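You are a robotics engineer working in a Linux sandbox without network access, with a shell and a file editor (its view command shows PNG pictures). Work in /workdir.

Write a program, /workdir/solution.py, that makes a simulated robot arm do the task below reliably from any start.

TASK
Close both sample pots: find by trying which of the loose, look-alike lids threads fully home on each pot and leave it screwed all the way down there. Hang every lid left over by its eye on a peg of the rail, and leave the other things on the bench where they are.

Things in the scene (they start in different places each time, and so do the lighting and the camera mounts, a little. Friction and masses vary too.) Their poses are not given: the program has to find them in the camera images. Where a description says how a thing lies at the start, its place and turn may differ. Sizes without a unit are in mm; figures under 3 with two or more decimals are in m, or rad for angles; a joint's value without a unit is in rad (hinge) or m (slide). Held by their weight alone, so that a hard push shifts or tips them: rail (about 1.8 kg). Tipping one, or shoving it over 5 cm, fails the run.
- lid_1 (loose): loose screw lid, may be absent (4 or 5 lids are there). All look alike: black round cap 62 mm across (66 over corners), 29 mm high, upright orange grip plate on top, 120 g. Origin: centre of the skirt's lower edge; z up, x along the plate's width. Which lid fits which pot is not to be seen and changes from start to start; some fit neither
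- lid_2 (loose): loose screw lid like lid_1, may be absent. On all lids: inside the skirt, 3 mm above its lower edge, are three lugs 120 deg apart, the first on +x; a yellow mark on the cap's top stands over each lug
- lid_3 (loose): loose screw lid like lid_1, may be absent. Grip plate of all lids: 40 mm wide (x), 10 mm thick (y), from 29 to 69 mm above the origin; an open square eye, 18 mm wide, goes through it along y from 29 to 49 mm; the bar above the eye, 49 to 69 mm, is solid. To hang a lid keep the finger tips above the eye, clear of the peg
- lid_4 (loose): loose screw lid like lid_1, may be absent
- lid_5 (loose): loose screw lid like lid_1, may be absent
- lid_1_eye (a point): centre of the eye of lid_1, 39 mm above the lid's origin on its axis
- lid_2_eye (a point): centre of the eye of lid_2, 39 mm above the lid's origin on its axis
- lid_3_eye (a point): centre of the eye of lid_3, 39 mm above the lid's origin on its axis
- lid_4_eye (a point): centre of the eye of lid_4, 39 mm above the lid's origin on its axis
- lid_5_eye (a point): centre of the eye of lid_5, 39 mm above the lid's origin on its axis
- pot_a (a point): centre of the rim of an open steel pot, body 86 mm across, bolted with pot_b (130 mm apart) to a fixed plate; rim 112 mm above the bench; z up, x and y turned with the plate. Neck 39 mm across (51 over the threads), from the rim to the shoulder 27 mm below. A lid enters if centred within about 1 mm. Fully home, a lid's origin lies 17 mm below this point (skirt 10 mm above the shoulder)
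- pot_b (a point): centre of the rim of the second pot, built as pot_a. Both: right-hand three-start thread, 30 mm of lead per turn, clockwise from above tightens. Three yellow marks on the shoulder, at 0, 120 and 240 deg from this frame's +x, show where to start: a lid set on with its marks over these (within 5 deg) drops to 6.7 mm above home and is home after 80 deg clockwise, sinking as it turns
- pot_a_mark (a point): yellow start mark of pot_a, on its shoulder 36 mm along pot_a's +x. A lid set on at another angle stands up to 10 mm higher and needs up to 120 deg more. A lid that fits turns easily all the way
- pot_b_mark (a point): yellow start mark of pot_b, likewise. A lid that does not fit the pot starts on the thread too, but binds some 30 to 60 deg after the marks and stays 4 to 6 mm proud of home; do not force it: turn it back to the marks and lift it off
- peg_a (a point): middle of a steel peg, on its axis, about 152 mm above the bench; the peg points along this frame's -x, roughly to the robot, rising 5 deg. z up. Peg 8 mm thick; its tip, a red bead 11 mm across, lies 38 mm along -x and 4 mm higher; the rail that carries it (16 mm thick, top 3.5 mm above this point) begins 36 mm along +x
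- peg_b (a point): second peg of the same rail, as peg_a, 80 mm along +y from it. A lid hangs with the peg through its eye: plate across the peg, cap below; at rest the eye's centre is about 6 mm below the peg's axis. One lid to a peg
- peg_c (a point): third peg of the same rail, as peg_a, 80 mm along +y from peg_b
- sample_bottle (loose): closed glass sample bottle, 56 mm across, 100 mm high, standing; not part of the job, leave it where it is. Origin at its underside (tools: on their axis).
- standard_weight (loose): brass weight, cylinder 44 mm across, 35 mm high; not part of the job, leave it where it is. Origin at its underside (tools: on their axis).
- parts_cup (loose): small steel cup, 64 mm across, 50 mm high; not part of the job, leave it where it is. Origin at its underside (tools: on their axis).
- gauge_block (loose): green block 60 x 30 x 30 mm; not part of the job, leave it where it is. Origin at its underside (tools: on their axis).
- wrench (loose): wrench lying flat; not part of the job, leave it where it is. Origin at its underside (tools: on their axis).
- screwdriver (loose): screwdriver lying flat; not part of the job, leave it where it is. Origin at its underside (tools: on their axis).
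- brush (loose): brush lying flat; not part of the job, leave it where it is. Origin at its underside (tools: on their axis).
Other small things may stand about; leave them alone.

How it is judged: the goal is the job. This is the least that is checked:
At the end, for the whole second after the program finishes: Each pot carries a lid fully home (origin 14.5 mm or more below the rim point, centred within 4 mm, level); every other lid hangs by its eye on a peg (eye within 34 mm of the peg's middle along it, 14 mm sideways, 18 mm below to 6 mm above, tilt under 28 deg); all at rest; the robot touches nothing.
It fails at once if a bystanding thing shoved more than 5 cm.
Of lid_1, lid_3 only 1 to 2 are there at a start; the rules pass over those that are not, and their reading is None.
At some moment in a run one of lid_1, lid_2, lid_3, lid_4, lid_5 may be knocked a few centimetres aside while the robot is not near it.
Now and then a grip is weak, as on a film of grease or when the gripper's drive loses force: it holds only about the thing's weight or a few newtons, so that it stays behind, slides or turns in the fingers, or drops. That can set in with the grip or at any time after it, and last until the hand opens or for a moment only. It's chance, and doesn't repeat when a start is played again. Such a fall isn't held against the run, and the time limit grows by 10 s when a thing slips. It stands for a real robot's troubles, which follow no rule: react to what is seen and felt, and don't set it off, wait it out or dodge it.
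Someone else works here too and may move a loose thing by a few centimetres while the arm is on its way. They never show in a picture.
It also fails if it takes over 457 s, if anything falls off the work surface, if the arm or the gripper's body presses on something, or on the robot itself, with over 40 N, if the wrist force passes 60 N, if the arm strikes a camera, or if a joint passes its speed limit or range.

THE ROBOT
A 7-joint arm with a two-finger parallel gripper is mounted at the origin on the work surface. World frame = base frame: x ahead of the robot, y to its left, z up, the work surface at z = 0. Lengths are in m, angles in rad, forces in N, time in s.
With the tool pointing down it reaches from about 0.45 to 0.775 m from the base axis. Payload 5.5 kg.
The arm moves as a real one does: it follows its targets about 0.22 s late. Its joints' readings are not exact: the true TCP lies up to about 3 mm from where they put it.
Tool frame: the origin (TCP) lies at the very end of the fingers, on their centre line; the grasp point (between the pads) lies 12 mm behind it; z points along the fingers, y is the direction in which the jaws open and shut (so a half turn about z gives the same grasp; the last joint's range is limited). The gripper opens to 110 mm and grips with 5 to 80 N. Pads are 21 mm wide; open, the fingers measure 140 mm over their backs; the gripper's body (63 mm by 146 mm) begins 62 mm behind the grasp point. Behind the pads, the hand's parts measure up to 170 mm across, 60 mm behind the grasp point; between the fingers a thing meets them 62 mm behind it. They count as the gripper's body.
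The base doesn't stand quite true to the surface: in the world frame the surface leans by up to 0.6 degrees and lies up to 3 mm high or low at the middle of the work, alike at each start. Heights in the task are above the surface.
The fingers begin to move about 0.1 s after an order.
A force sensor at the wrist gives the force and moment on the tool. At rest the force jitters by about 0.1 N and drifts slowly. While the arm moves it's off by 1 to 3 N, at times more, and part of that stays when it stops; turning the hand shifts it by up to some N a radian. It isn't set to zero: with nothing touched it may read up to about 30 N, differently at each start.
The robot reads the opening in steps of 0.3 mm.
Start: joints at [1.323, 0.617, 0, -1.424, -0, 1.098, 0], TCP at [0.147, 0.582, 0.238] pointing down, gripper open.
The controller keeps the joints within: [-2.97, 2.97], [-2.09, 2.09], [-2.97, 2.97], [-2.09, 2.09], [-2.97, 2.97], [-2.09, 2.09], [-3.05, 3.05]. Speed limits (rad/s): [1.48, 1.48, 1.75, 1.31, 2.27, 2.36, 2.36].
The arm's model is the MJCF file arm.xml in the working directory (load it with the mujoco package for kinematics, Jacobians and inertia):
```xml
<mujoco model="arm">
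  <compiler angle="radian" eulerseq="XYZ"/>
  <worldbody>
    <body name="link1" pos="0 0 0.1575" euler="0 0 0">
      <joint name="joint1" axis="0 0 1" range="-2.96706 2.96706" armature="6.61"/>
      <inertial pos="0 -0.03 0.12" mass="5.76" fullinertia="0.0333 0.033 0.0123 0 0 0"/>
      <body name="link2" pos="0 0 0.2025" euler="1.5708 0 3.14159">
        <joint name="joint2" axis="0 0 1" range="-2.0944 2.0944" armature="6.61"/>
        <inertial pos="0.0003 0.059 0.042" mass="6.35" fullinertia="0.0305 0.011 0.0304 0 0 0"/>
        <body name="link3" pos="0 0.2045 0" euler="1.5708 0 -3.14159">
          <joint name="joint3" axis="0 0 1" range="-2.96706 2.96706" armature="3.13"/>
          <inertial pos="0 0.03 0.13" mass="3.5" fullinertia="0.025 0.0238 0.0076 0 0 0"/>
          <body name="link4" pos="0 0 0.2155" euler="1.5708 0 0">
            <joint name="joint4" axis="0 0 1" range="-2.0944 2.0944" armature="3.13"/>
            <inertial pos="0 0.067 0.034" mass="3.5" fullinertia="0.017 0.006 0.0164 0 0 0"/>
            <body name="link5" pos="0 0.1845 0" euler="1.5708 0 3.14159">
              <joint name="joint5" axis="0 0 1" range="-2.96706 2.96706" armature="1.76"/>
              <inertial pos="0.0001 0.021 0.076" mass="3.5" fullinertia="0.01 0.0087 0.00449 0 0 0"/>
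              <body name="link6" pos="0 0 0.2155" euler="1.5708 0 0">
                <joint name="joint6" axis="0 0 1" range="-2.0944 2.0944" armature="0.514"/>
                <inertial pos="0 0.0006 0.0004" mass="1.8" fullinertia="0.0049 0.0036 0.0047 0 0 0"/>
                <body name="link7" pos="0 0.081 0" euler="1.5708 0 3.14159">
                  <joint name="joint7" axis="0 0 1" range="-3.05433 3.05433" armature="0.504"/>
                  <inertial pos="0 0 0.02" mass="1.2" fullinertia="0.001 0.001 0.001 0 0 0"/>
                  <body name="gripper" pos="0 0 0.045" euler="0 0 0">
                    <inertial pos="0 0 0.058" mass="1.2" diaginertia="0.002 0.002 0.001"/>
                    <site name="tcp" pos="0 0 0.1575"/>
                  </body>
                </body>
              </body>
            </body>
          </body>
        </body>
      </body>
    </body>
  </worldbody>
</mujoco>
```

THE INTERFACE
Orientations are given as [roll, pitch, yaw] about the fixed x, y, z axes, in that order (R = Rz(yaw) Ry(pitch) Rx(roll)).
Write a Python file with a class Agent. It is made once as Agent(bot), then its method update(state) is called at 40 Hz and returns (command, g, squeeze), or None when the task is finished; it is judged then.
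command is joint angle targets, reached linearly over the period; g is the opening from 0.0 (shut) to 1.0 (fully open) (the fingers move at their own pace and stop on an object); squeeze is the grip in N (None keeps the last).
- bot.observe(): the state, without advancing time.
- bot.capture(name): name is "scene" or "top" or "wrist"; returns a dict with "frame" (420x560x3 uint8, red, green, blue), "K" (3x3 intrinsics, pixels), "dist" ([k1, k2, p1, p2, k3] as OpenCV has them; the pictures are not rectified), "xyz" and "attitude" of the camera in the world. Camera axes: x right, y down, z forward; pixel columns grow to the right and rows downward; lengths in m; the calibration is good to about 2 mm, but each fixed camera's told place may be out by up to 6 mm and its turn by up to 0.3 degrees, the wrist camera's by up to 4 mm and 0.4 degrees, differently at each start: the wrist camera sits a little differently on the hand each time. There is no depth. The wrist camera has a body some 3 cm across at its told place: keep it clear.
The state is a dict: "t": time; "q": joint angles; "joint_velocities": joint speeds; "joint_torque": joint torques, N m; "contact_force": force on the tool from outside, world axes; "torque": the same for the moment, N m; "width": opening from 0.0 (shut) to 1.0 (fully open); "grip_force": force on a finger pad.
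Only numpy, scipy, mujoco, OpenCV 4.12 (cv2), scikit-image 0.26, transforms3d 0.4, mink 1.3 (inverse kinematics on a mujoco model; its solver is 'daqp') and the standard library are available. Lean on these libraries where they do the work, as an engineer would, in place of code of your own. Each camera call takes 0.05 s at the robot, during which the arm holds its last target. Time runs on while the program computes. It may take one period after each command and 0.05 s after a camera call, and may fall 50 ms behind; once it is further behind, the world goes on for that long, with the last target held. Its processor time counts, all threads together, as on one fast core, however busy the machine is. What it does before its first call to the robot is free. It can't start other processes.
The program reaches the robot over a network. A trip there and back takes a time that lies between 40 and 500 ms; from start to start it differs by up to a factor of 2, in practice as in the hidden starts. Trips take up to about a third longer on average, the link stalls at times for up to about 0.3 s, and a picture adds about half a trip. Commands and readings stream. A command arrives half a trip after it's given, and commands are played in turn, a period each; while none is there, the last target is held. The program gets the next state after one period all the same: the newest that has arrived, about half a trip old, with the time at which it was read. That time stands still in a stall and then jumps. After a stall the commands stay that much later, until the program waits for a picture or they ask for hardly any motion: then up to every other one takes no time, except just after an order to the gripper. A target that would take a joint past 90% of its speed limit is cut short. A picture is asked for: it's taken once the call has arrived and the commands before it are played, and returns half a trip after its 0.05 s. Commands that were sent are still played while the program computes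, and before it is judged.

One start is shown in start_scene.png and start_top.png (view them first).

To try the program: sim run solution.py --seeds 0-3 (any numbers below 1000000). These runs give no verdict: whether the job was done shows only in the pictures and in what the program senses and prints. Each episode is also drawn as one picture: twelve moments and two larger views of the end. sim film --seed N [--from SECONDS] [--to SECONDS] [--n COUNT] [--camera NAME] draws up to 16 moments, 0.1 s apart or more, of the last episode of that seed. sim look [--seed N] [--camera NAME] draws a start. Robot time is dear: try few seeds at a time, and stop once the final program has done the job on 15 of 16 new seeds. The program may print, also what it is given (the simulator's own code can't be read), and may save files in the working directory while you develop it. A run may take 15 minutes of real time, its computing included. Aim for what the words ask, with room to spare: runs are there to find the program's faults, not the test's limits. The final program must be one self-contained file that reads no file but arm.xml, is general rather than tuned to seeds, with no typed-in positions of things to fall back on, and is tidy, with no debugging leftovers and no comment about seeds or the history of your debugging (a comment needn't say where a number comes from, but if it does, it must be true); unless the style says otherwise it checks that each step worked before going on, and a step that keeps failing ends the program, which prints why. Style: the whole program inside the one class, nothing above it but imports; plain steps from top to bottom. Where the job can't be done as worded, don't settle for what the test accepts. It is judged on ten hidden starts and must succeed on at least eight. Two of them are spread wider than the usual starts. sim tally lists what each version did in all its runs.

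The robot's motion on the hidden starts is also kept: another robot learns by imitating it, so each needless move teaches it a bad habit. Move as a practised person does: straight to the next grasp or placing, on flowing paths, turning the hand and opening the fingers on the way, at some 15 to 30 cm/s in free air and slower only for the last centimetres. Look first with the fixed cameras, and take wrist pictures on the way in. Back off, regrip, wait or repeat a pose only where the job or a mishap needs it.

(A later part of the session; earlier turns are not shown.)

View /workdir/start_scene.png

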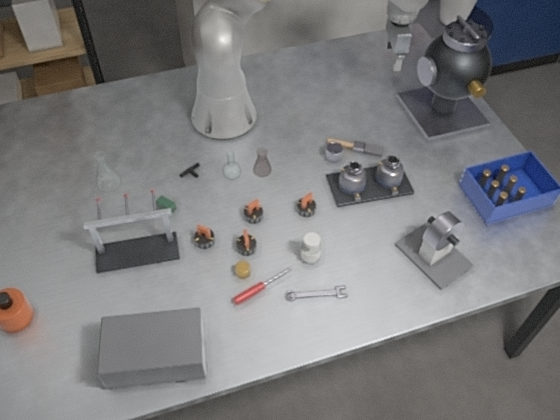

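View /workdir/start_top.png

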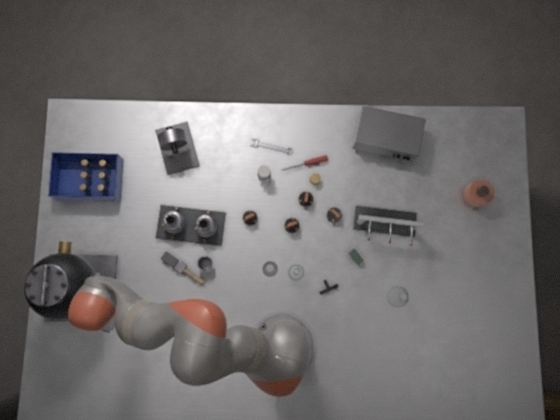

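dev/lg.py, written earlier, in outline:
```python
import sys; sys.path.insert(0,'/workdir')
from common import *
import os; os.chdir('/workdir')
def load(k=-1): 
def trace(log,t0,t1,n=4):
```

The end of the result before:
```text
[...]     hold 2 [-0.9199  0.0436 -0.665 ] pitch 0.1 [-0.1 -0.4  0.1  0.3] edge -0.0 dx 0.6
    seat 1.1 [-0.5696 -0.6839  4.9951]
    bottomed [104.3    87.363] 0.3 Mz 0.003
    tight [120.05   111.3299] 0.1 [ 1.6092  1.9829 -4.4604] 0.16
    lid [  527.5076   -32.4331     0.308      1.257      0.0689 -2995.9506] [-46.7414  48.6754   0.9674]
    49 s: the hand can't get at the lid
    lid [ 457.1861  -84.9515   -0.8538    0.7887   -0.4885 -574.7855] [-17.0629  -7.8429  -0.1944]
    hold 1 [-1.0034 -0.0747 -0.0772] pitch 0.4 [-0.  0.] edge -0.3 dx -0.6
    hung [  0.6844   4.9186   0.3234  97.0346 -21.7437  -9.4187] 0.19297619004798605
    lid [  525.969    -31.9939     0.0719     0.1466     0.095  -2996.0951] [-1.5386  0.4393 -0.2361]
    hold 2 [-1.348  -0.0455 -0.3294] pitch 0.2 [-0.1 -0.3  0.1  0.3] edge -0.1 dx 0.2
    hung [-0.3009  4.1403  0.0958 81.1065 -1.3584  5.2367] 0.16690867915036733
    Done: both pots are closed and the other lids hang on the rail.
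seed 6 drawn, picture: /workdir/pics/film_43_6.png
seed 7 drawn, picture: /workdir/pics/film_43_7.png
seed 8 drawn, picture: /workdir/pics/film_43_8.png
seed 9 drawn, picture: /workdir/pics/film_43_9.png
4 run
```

```bash
cd /workdir && python -c "
import sys; sys.path.insert(0,'dev')
from lg import *
l,p=load('1eb4'); print([(i,round(x[4],1)) for i,x in enumerate(p)])
for x in l:
    x['dbg']=None
f0=None
for x in [x for x in l if x['st']['t']>20.5][::4]:
    st=x['st']; P,R=fk(st['q']); f0=st['contact_force'] if f0 is None else f0
    print('%.2f'%st['t'],(x['pose'][:3]*1e3).round(),x['pose'][3:].round(2),(P*1e3).round(),(st['contact_force']-f0).round(1),round(st['width']*110,1),x['w'])
sheet(p,range(len(p)-3,len(p)))
"; sim film --seed 6 --from 21 --to 28.2 --n 16
```

View /workdir/pics/a.png

```text
[(0, 0.3), (1, 0.7), (2, 4.3), (3, 6.1), (4, 10.3), (5, 22.2), (6, 26.5)]
20.53 [582. 159. 203.] [ 1.03 -0.  ] [582. 162. 153.] [0. 0. 0.] 40.0 job/job/pick/look_at/travel/move/step
20.62 [584. 146. 201.] [ 1.07 -0.  ] [582. 162. 159.] [-0.4 -0.  -1.5] 40.0 job/job/pick/look_at/travel/move/step
20.73 [589. 123. 199.] [ 1.13 -0.  ] [582. 162. 174.] [0.  0.2 0.5] 40.0 job/job/pick/look_at/travel/move/step
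20.83 [593.  98. 195.] [ 1.2 -0. ] [582. 162. 187.] [ 0.3 -0.1  2. ] 40.0 job/job/pick/look_at/travel/move/step
20.93 [598.  74. 189.] [ 1.26 -0.  ] [582. 162. 196.] [0.4 0.3 1.4] 40.0 job/job/pick/look_at/travel/move/step
21.00 [602.  50. 180.] [ 1.33 -0.  ] [582. 162. 199.] [-0.   0.3  1.1] 40.0 job/job/pick/look_at/travel/move/step
21.13 [607.  26. 171.] [ 1.39 -0.  ] [582. 158. 201.] [-0.   1.8  0.3] 40.0 job/job/pick/look_at/travel/move/step
21.23 [611.   2. 162.] [ 1.46 -0.  ] [584. 148. 201.] [ 0.   2.9 -0.1] 40.0 job/job/pick/look_at/travel/move/step
21.32 [615. -21. 153.] [ 1.52 -0.  ] [587. 132. 200.] [ 0.7  1.7 -0. ] 40.0 job/job/pick/look_at/travel/move/step
21.41 [618. -35. 147.] [ 1.56 -0.  ] [591. 114. 197.] [0.7 0.5 0.8] 40.0 job/job/pick/look_at/travel/move/step
21.52 [619. -39. 146.] [ 1.57 -0.  ] [596.  89. 192.] [1.4 1.  0.6] 40.0 job/job/pick/look_at/travel/move/step
22.20 [619. -39. 146.] [ 1.57 -0.  ] [618. -36. 147.] [ 0.6 -0.4  0.2] 40.0 job/job/pick/move_out/move/step
22.31 [623. -40. 144.] [ 1.57 -0.  ] [619. -38. 146.] [ 0.1  0.1 -0.1] 40.0 job/job/pick/move_out/move/step
22.43 [628. -40. 137.] [ 1.57 -0.  ] [619. -39. 146.] [ 0.4 -0.  -0.1] 40.0 job/job/pick/move_out/move/step
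22.52 [631. -40. 123.] [ 1.57 -0.  ] [619. -39. 146.] [ 0.3  0.2 -0.1] 40.0 job/job/pick/move_out/move/step
22.62 [631. -40. 108.] [1.57 0.  ] [619. -39. 146.] [-0.   0.3 -0.4] 56.6 job/job/pick/move_out/move/step
22.72 [631. -40.  96.] [1.57 0.  ] [620. -39. 145.] [-0.3  0.8  0.1] 61.1 job/job/pick/move_out/move/step
22.82 [631. -40.  88.] [1.57 0.  ] [623. -40. 143.] [0.6 0.4 1.1] 62.0 job/job/pick/move_out/move/step
22.91 [631. -40.  80.] [1.57 0.  ] [627. -40. 137.] [1.1 0.5 1.4] 62.0 job/job/pick/move_out/move/step
23.02 [631. -40.  72.] [1.57 0.  ] [629. -40. 123.] [ 0.7 -0.3  0.4] 62.0 job/job/pick/move_out/move/step
23.12 [631. -40.  64.] [1.57 0.  ] [630. -40. 110.] [ 0.4  0.1 -0.8] 62.0 job/job/pick/move_out/move/step
23.22 [631. -40.  58.] [1.57 0.  ] [631. -40. 100.] [ 0.7 -0.3 -0.1] 62.0 job/job/pick/move_out/move/step
23.32 [631. -40.  55.] [1.57 0.  ] [631. -40.  90.] [ 0.9  0.4 -0.1] 62.0 job/job/pick/move_out/move/step
23.43 [631. -40.  55.] [1.57 0.  ] [631. -40.  81.] [ 0.3  0.2 -0.5] 62.0 job/job/pick/move_out/grip/wait
23.51 [631. -40.  55.] [1.57 0.  ] [631. -40.  74.] [ 0.5 -0.  -0.2] 62.0 job/job/pick/move_out/grip/wait
23.62 [631. -40.  55.] [1.57 0.  ] [631. -40.  65.] [ 0.8 -0.5 -0.1] 62.0 job/job/pick/move_out/grip/wait
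23.73 [631. -40.  55.] [1.57 0.  ] [631. -40.  60.] [-0.  -0.2 -0.6] 62.0 job/job/pick/move_out/grip
23.82 [631. -40.  55.] [1.57 0.  ] [631. -40.  57.] [ 0.4  0.6 -0.5] 62.0 job/job/pick/move_out/grip
23.92 [631. -40.  55.] [1.57 0.  ] [631. -40.  56.] [ 0.6 -0.  -0.6] 62.0 job/job/pick/move_out/grip
24.02 [631. -40.  55.] [1.57 0.  ] [631. -40.  55.] [ 1.   0.  -0.3] 62.0 job/job/pick/move_out/grip
24.11 [631. -40.  55.] [1.57 0.  ] [631. -40.  55.] [ 0.8 -0.1 -0.1] 60.3 job/job/pick/move_out/grip
24.22 [631. -40.  55.] [1.57 0.  ] [631. -40.  55.] [ 0.8 -0.2 -0.1] 26.5 job/job/pick/move_out/grip
24.32 [631. -40.  55.] [1.57 0.  ] [631. -40.  55.] [ 0.9 -0.2 -0.1] 2.8 job/job/pick/move_out/grip/wait
24.43 [631. -40.  55.] [1.57 0.  ] [631. -40.  55.] [ 0.8 -0.2 -0.2] 0.6 job/job/pick/move_out/grip/wait
24.52 [631. -40.  55.] [1.57 0.  ] [631. -40.  55.] [ 0.8 -0.2 -0.2] 0.6 job/job/pick/move_out/grip/wait
24.62 [631. -40.  55.] [1.57 0.  ] [631. -40.  55.] [ 0.9 -0.2 -0.2] 0.6 job/job/pick/move_out/grip/release/wait
24.72 [631. -40.  55.] [1.57 0.  ] [631. -40.  55.] [ 0.9 -0.2 -0.2] 0.6 job/job/pick/move_out/grip/release/move/step
24.81 [631. -40.  58.] [1.57 0.  ] [631. -40.  55.] [ 0.8 -0.1 -0.1] 0.6 job/job/pick/move_out/grip/release/move/step
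24.92 [631. -40.  69.] [1.57 0.  ] [631. -40.  55.] [ 0.8 -0.2 -0.2] 0.6 job/job/pick/move_out/grip/release/move/step
25.02 [631. -40.  86.] [1.57 0.  ] [631. -40.  55.] [ 0.8 -0.2 -0.1] 12.1 job/job/pick/move_out/grip/release/move/step
25.12 [631. -40. 101.] [1.57 0.  ] [631. -40.  55.] [ 0.9 -0.1 -0.2] 49.0 job/job/pick/move_out/grip/release/move/step
25.22 [631. -40. 109.] [1.57 0.  ] [631. -40.  56.] [ 0.7  0.2 -0.9] 67.3 job/job/pick/move_out/grip/release/move/step
25.32 [631. -40. 110.] [1.57 0.  ] [631. -40.  61.] [ 0.8 -0.2 -0.1] 69.9 job/job/pick/move_out/grip/release/move/step
25.41 [631. -40. 111.] [1.57 0.  ] [631. -40.  68.] [ 0.6  0.4 -1.5] 69.9 job/job/pick/look_at/travel/move/step
25.52 [631. -39. 120.] [1.57 0.  ] [631. -40.  83.] [ 1.4 -0.5 -0.7] 69.9 job/job/pick/look_at/travel/move/step
25.62 [631. -29. 134.] [1.57 0.  ] [631. -40.  96.] [0.2 0.  0.7] 69.9 job/job/pick/look_at/travel/move/step
25.72 [631. -11. 143.] [1.57 0.  ] [631. -40. 103.] [ 0.3 -0.1  0.9] 69.9 job/job/pick/look_at/travel/move/step
25.82 [631.   2. 147.] [1.57 0.  ] [631. -40. 108.] [ 1.2  0.  -0.1] 46.5 job/job/pick/look_at/travel/move/step
25.93 [631.   5. 148.] [1.57 0.  ] [631. -40. 112.] [ 0.4 -0.9 -1.7] 40.8 job/job/pick/look_at/travel/move/step
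26.50 [631.   5. 148.] [1.58 0.  ] [631.   3. 147.] [ 0.4  0.5 -0.1] 40.0 job/job/pick/travel/move/step
26.63 [631.   4. 147.] [1.62 0.  ] [631.   4. 148.] [0.5 0.4 0.1] 40.0 job/job/pick/travel/move/step
26.71 [631.   2. 144.] [1.75 0.  ] [631.   5. 148.] [0.6 0.2 0.1] 40.0 job/job/pick/travel/move/step
26.83 [631.  -1. 140.] [1.91 0.  ] [631.   5. 148.] [0.6 0.2 0.2] 40.0 job/job/pick/travel/move/step
26.93 [631.  -4. 137.] [2.08 0.  ] [631.   5. 148.] [0.5 0.2 0.1] 40.0 job/job/pick/travel/move/step
27.02 [632.  -7. 133.] [2.25 0.  ] [631.   4. 147.] [0.6 0.2 0.4] 40.0 job/job/pick/travel/move/step
27.13 [632. -10. 129.] [2.42 0.  ] [631.   3. 146.] [1.1 0.9 0.3] 40.0 job/job/pick/travel/move/step
27.23 [632. -12. 126.] [2.59 0.  ] [631.   2. 144.] [ 0.3 -0.4  0.5] 40.0 job/job/pick/travel/move/step
27.32 [633. -15. 122.] [2.76 0.  ] [631.  -0. 141.] [-0.  -0.   0.9] 40.0 job/job/pick/travel/move/step
27.43 [633. -18. 118.] [2.93 0.  ] [631.  -4. 137.] [ 0.4  0.3 -0.7] 40.0 job/job/pick/travel/move/step
27.53 [633. -21. 112.] [3.07 0.  ] [632.  -6. 133.] [ 0.4  1.  -0.4] 40.0 job/job/pick/travel/move/step
27.63 [633. -22. 102.] [3.14 0.  ] [632.  -9. 130.] [ 1.5 -0.1 -0.4] 40.0 job/job/pick/travel/move/step
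27.73 [633. -22.  89.] [3.15 0.  ] [632. -12. 126.] [-0.3 -0.1 -0.6] 40.0 job/job/pick/travel/move/step
27.80 [633. -22.  79.] [3.15 0.  ] [633. -14. 124.] [1.3 0.6 0.3] 40.0 job/job/pick/travel/move/step
27.93 [633. -22.  70.] [3.15 0.  ] [633. -17. 118.] [ 1.2 -0.8 -0.1] 40.0 job/job/pick/travel/move/step
28.02 [633. -22.  61.] [3.15 0.  ] [633. -19. 113.] [1.7 0.  1. ] 40.0 job/job/pick/travel/move/step
picture: /workdir/pics/part_2_6.png
```

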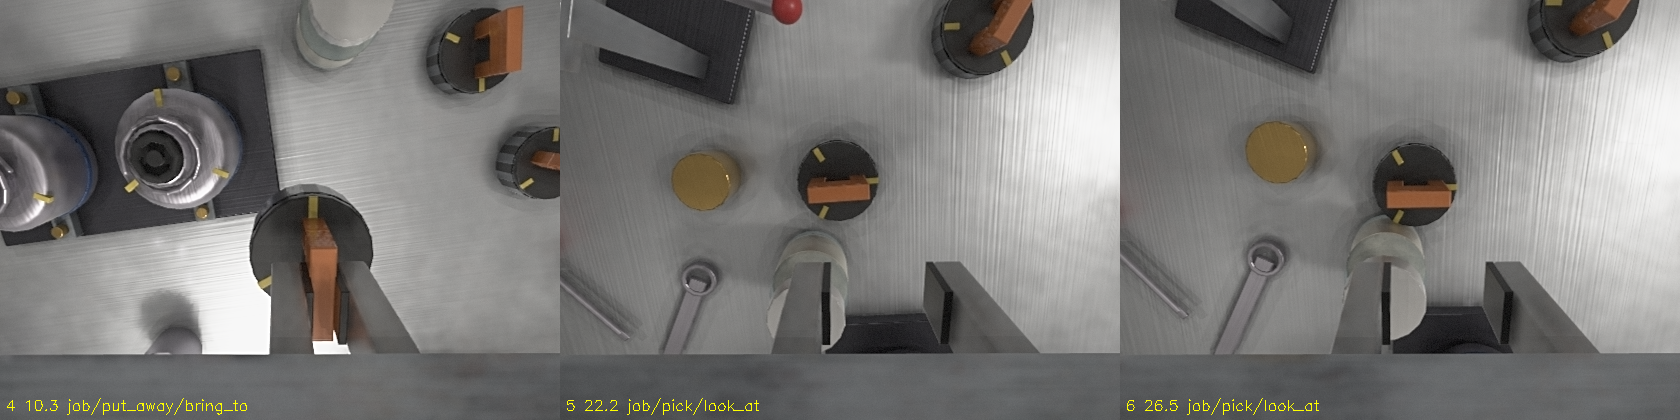

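View /workdir/pics/part_2_6.png

```bash
cd /workdir && python -c "
import sys; sys.path.insert(0,'dev')
from lg import *
for k,t,P0 in [('938e',7.8,(479,-34,0)),('f407',7.2,(474,-77,0)),('1eb4',21.8,(619,-84,0))]:
    l,p=load(k)
    for dt in (-.6,-.3,0,.3,.5):
        x=min(l,key=lambda x:abs(x['st']['t']-t-dt)); P,R=fk(x['st']['q']); print(k,round(x['st']['t'],2),(P*1e3).round(),np.linalg.norm(P*1e3-P0).round(),x['w'])
l,p=load('1eb4')
im=p[6][1]['frame']; save('b.png',cv2.resize(im,None,fx=2,fy=2))
ims=[]
for k in ('35a8','f407'):
    l,p=load(k); print([(round(x[4],1),x[0]) for x in p[-8:]])
    W=[x[1]['frame'] for x in p[-8:] if x[0]=='wrist']
    for a,b in zip(W,W[1:]):
        d=abs(cv2.GaussianBlur(a.astype('f'),(0,0),1.5)-cv2.GaussianBlur(b.astype('f'),(0,0),1.5)).max(2); print((d>12).sum(),end=' ')
    ims.append(np.hstack([w[100:380,160:440] for w in W]))
save('a.png',np.vstack(ims))
"
```

View /workdir/pics/a.png

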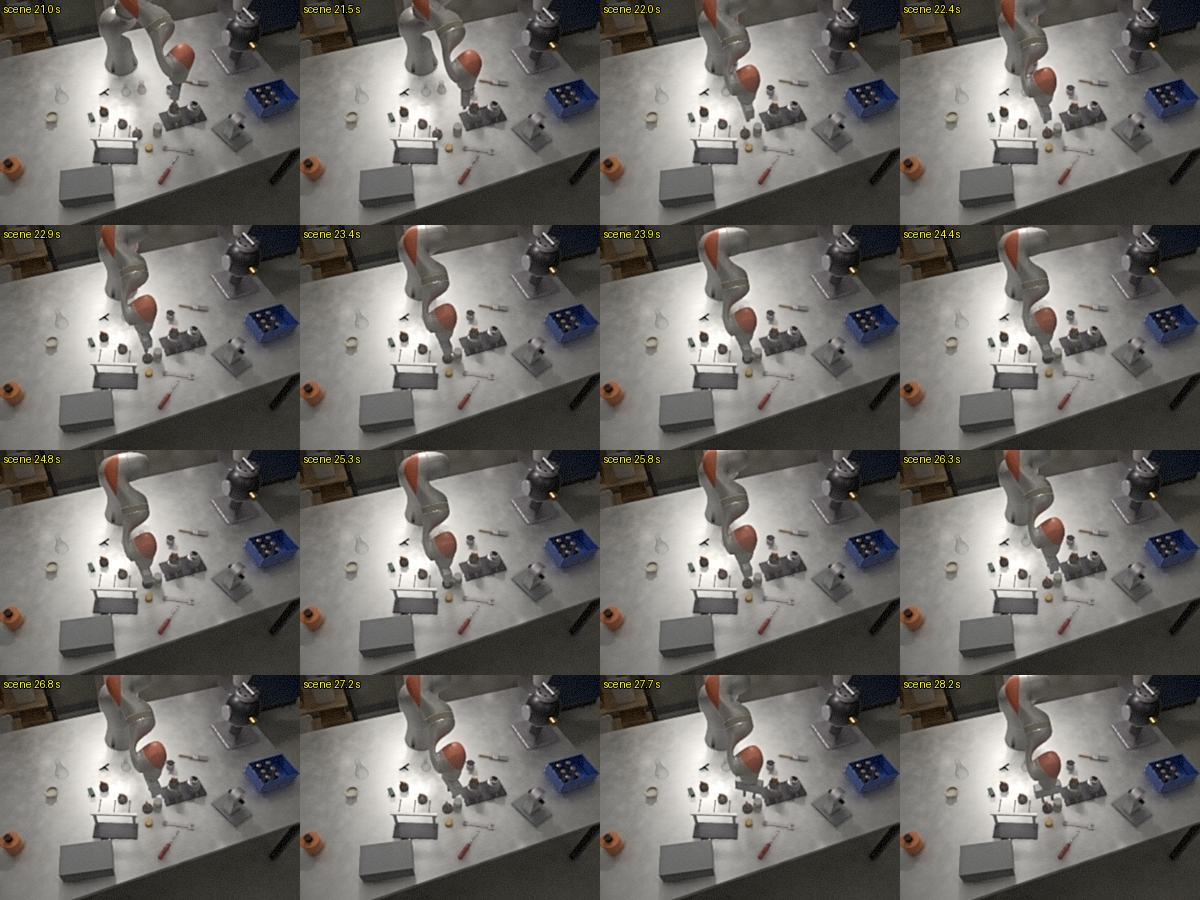

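```text
938e 7.21 [420.  84. 145.] 196.0 job/job/pick/travel/move/step
938e 7.5 [420.  84. 145.] 196.0 job/job/pick/travel/move/step
938e 7.79 [421.  83. 142.] 193.0 job/job/pick/travel/move/step
938e 8.1 [431.  80. 110.] 166.0 job/job/pick/travel/move/step
938e 8.29 [433.  80.  86.] 150.0 job/job/pick/grip/wait
f407 6.6 [449.  93. 144.] 224.0 job/job/pick/travel/move/step
f407 6.9 [450.  92. 141.] 222.0 job/job/pick/travel/move/step
f407 7.21 [456.  83. 109.] 195.0 job/job/pick/travel/move/step
f407 7.49 [457.  81.  77.] 177.0 job/job/pick/grip/wait
f407 7.69 [457.  81.  60.] 170.0 job/job/pick/grip
1eb4 21.18 [583. 155. 201.] 315.0 job/job/pick/look_at/travel/move/step
1eb4 21.49 [595.  95. 193.] 264.0 job/job/pick/look_at/travel/move/step
1eb4 21.58 [599.  73. 187.] 245.0 job/job/pick/move_out/move/step
1eb4 22.18 [618. -35. 147.] 155.0 job/job/pick/move_out/move/step
1eb4 22.31 [619. -38. 146.] 153.0 job/job/pick/move_out/move/step
[(125.1, 'wrist'), (125.5, 'top'), (126.0, 'wrist'), (126.5, 'wrist'), (127.1, 'wrist'), (127.6, 'wrist'), (128.3, 'wrist'), (128.9, 'wrist')]
28369 0 0 0 0 3 [(70.0, 'wrist'), (70.7, 'top'), (71.4, 'wrist'), (72.0, 'wrist'), (72.8, 'wrist'), (73.5, 'wrist'), (74.3, 'wrist'), (75.1, 'wrist')]
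21470 0 0 0 0 0
```

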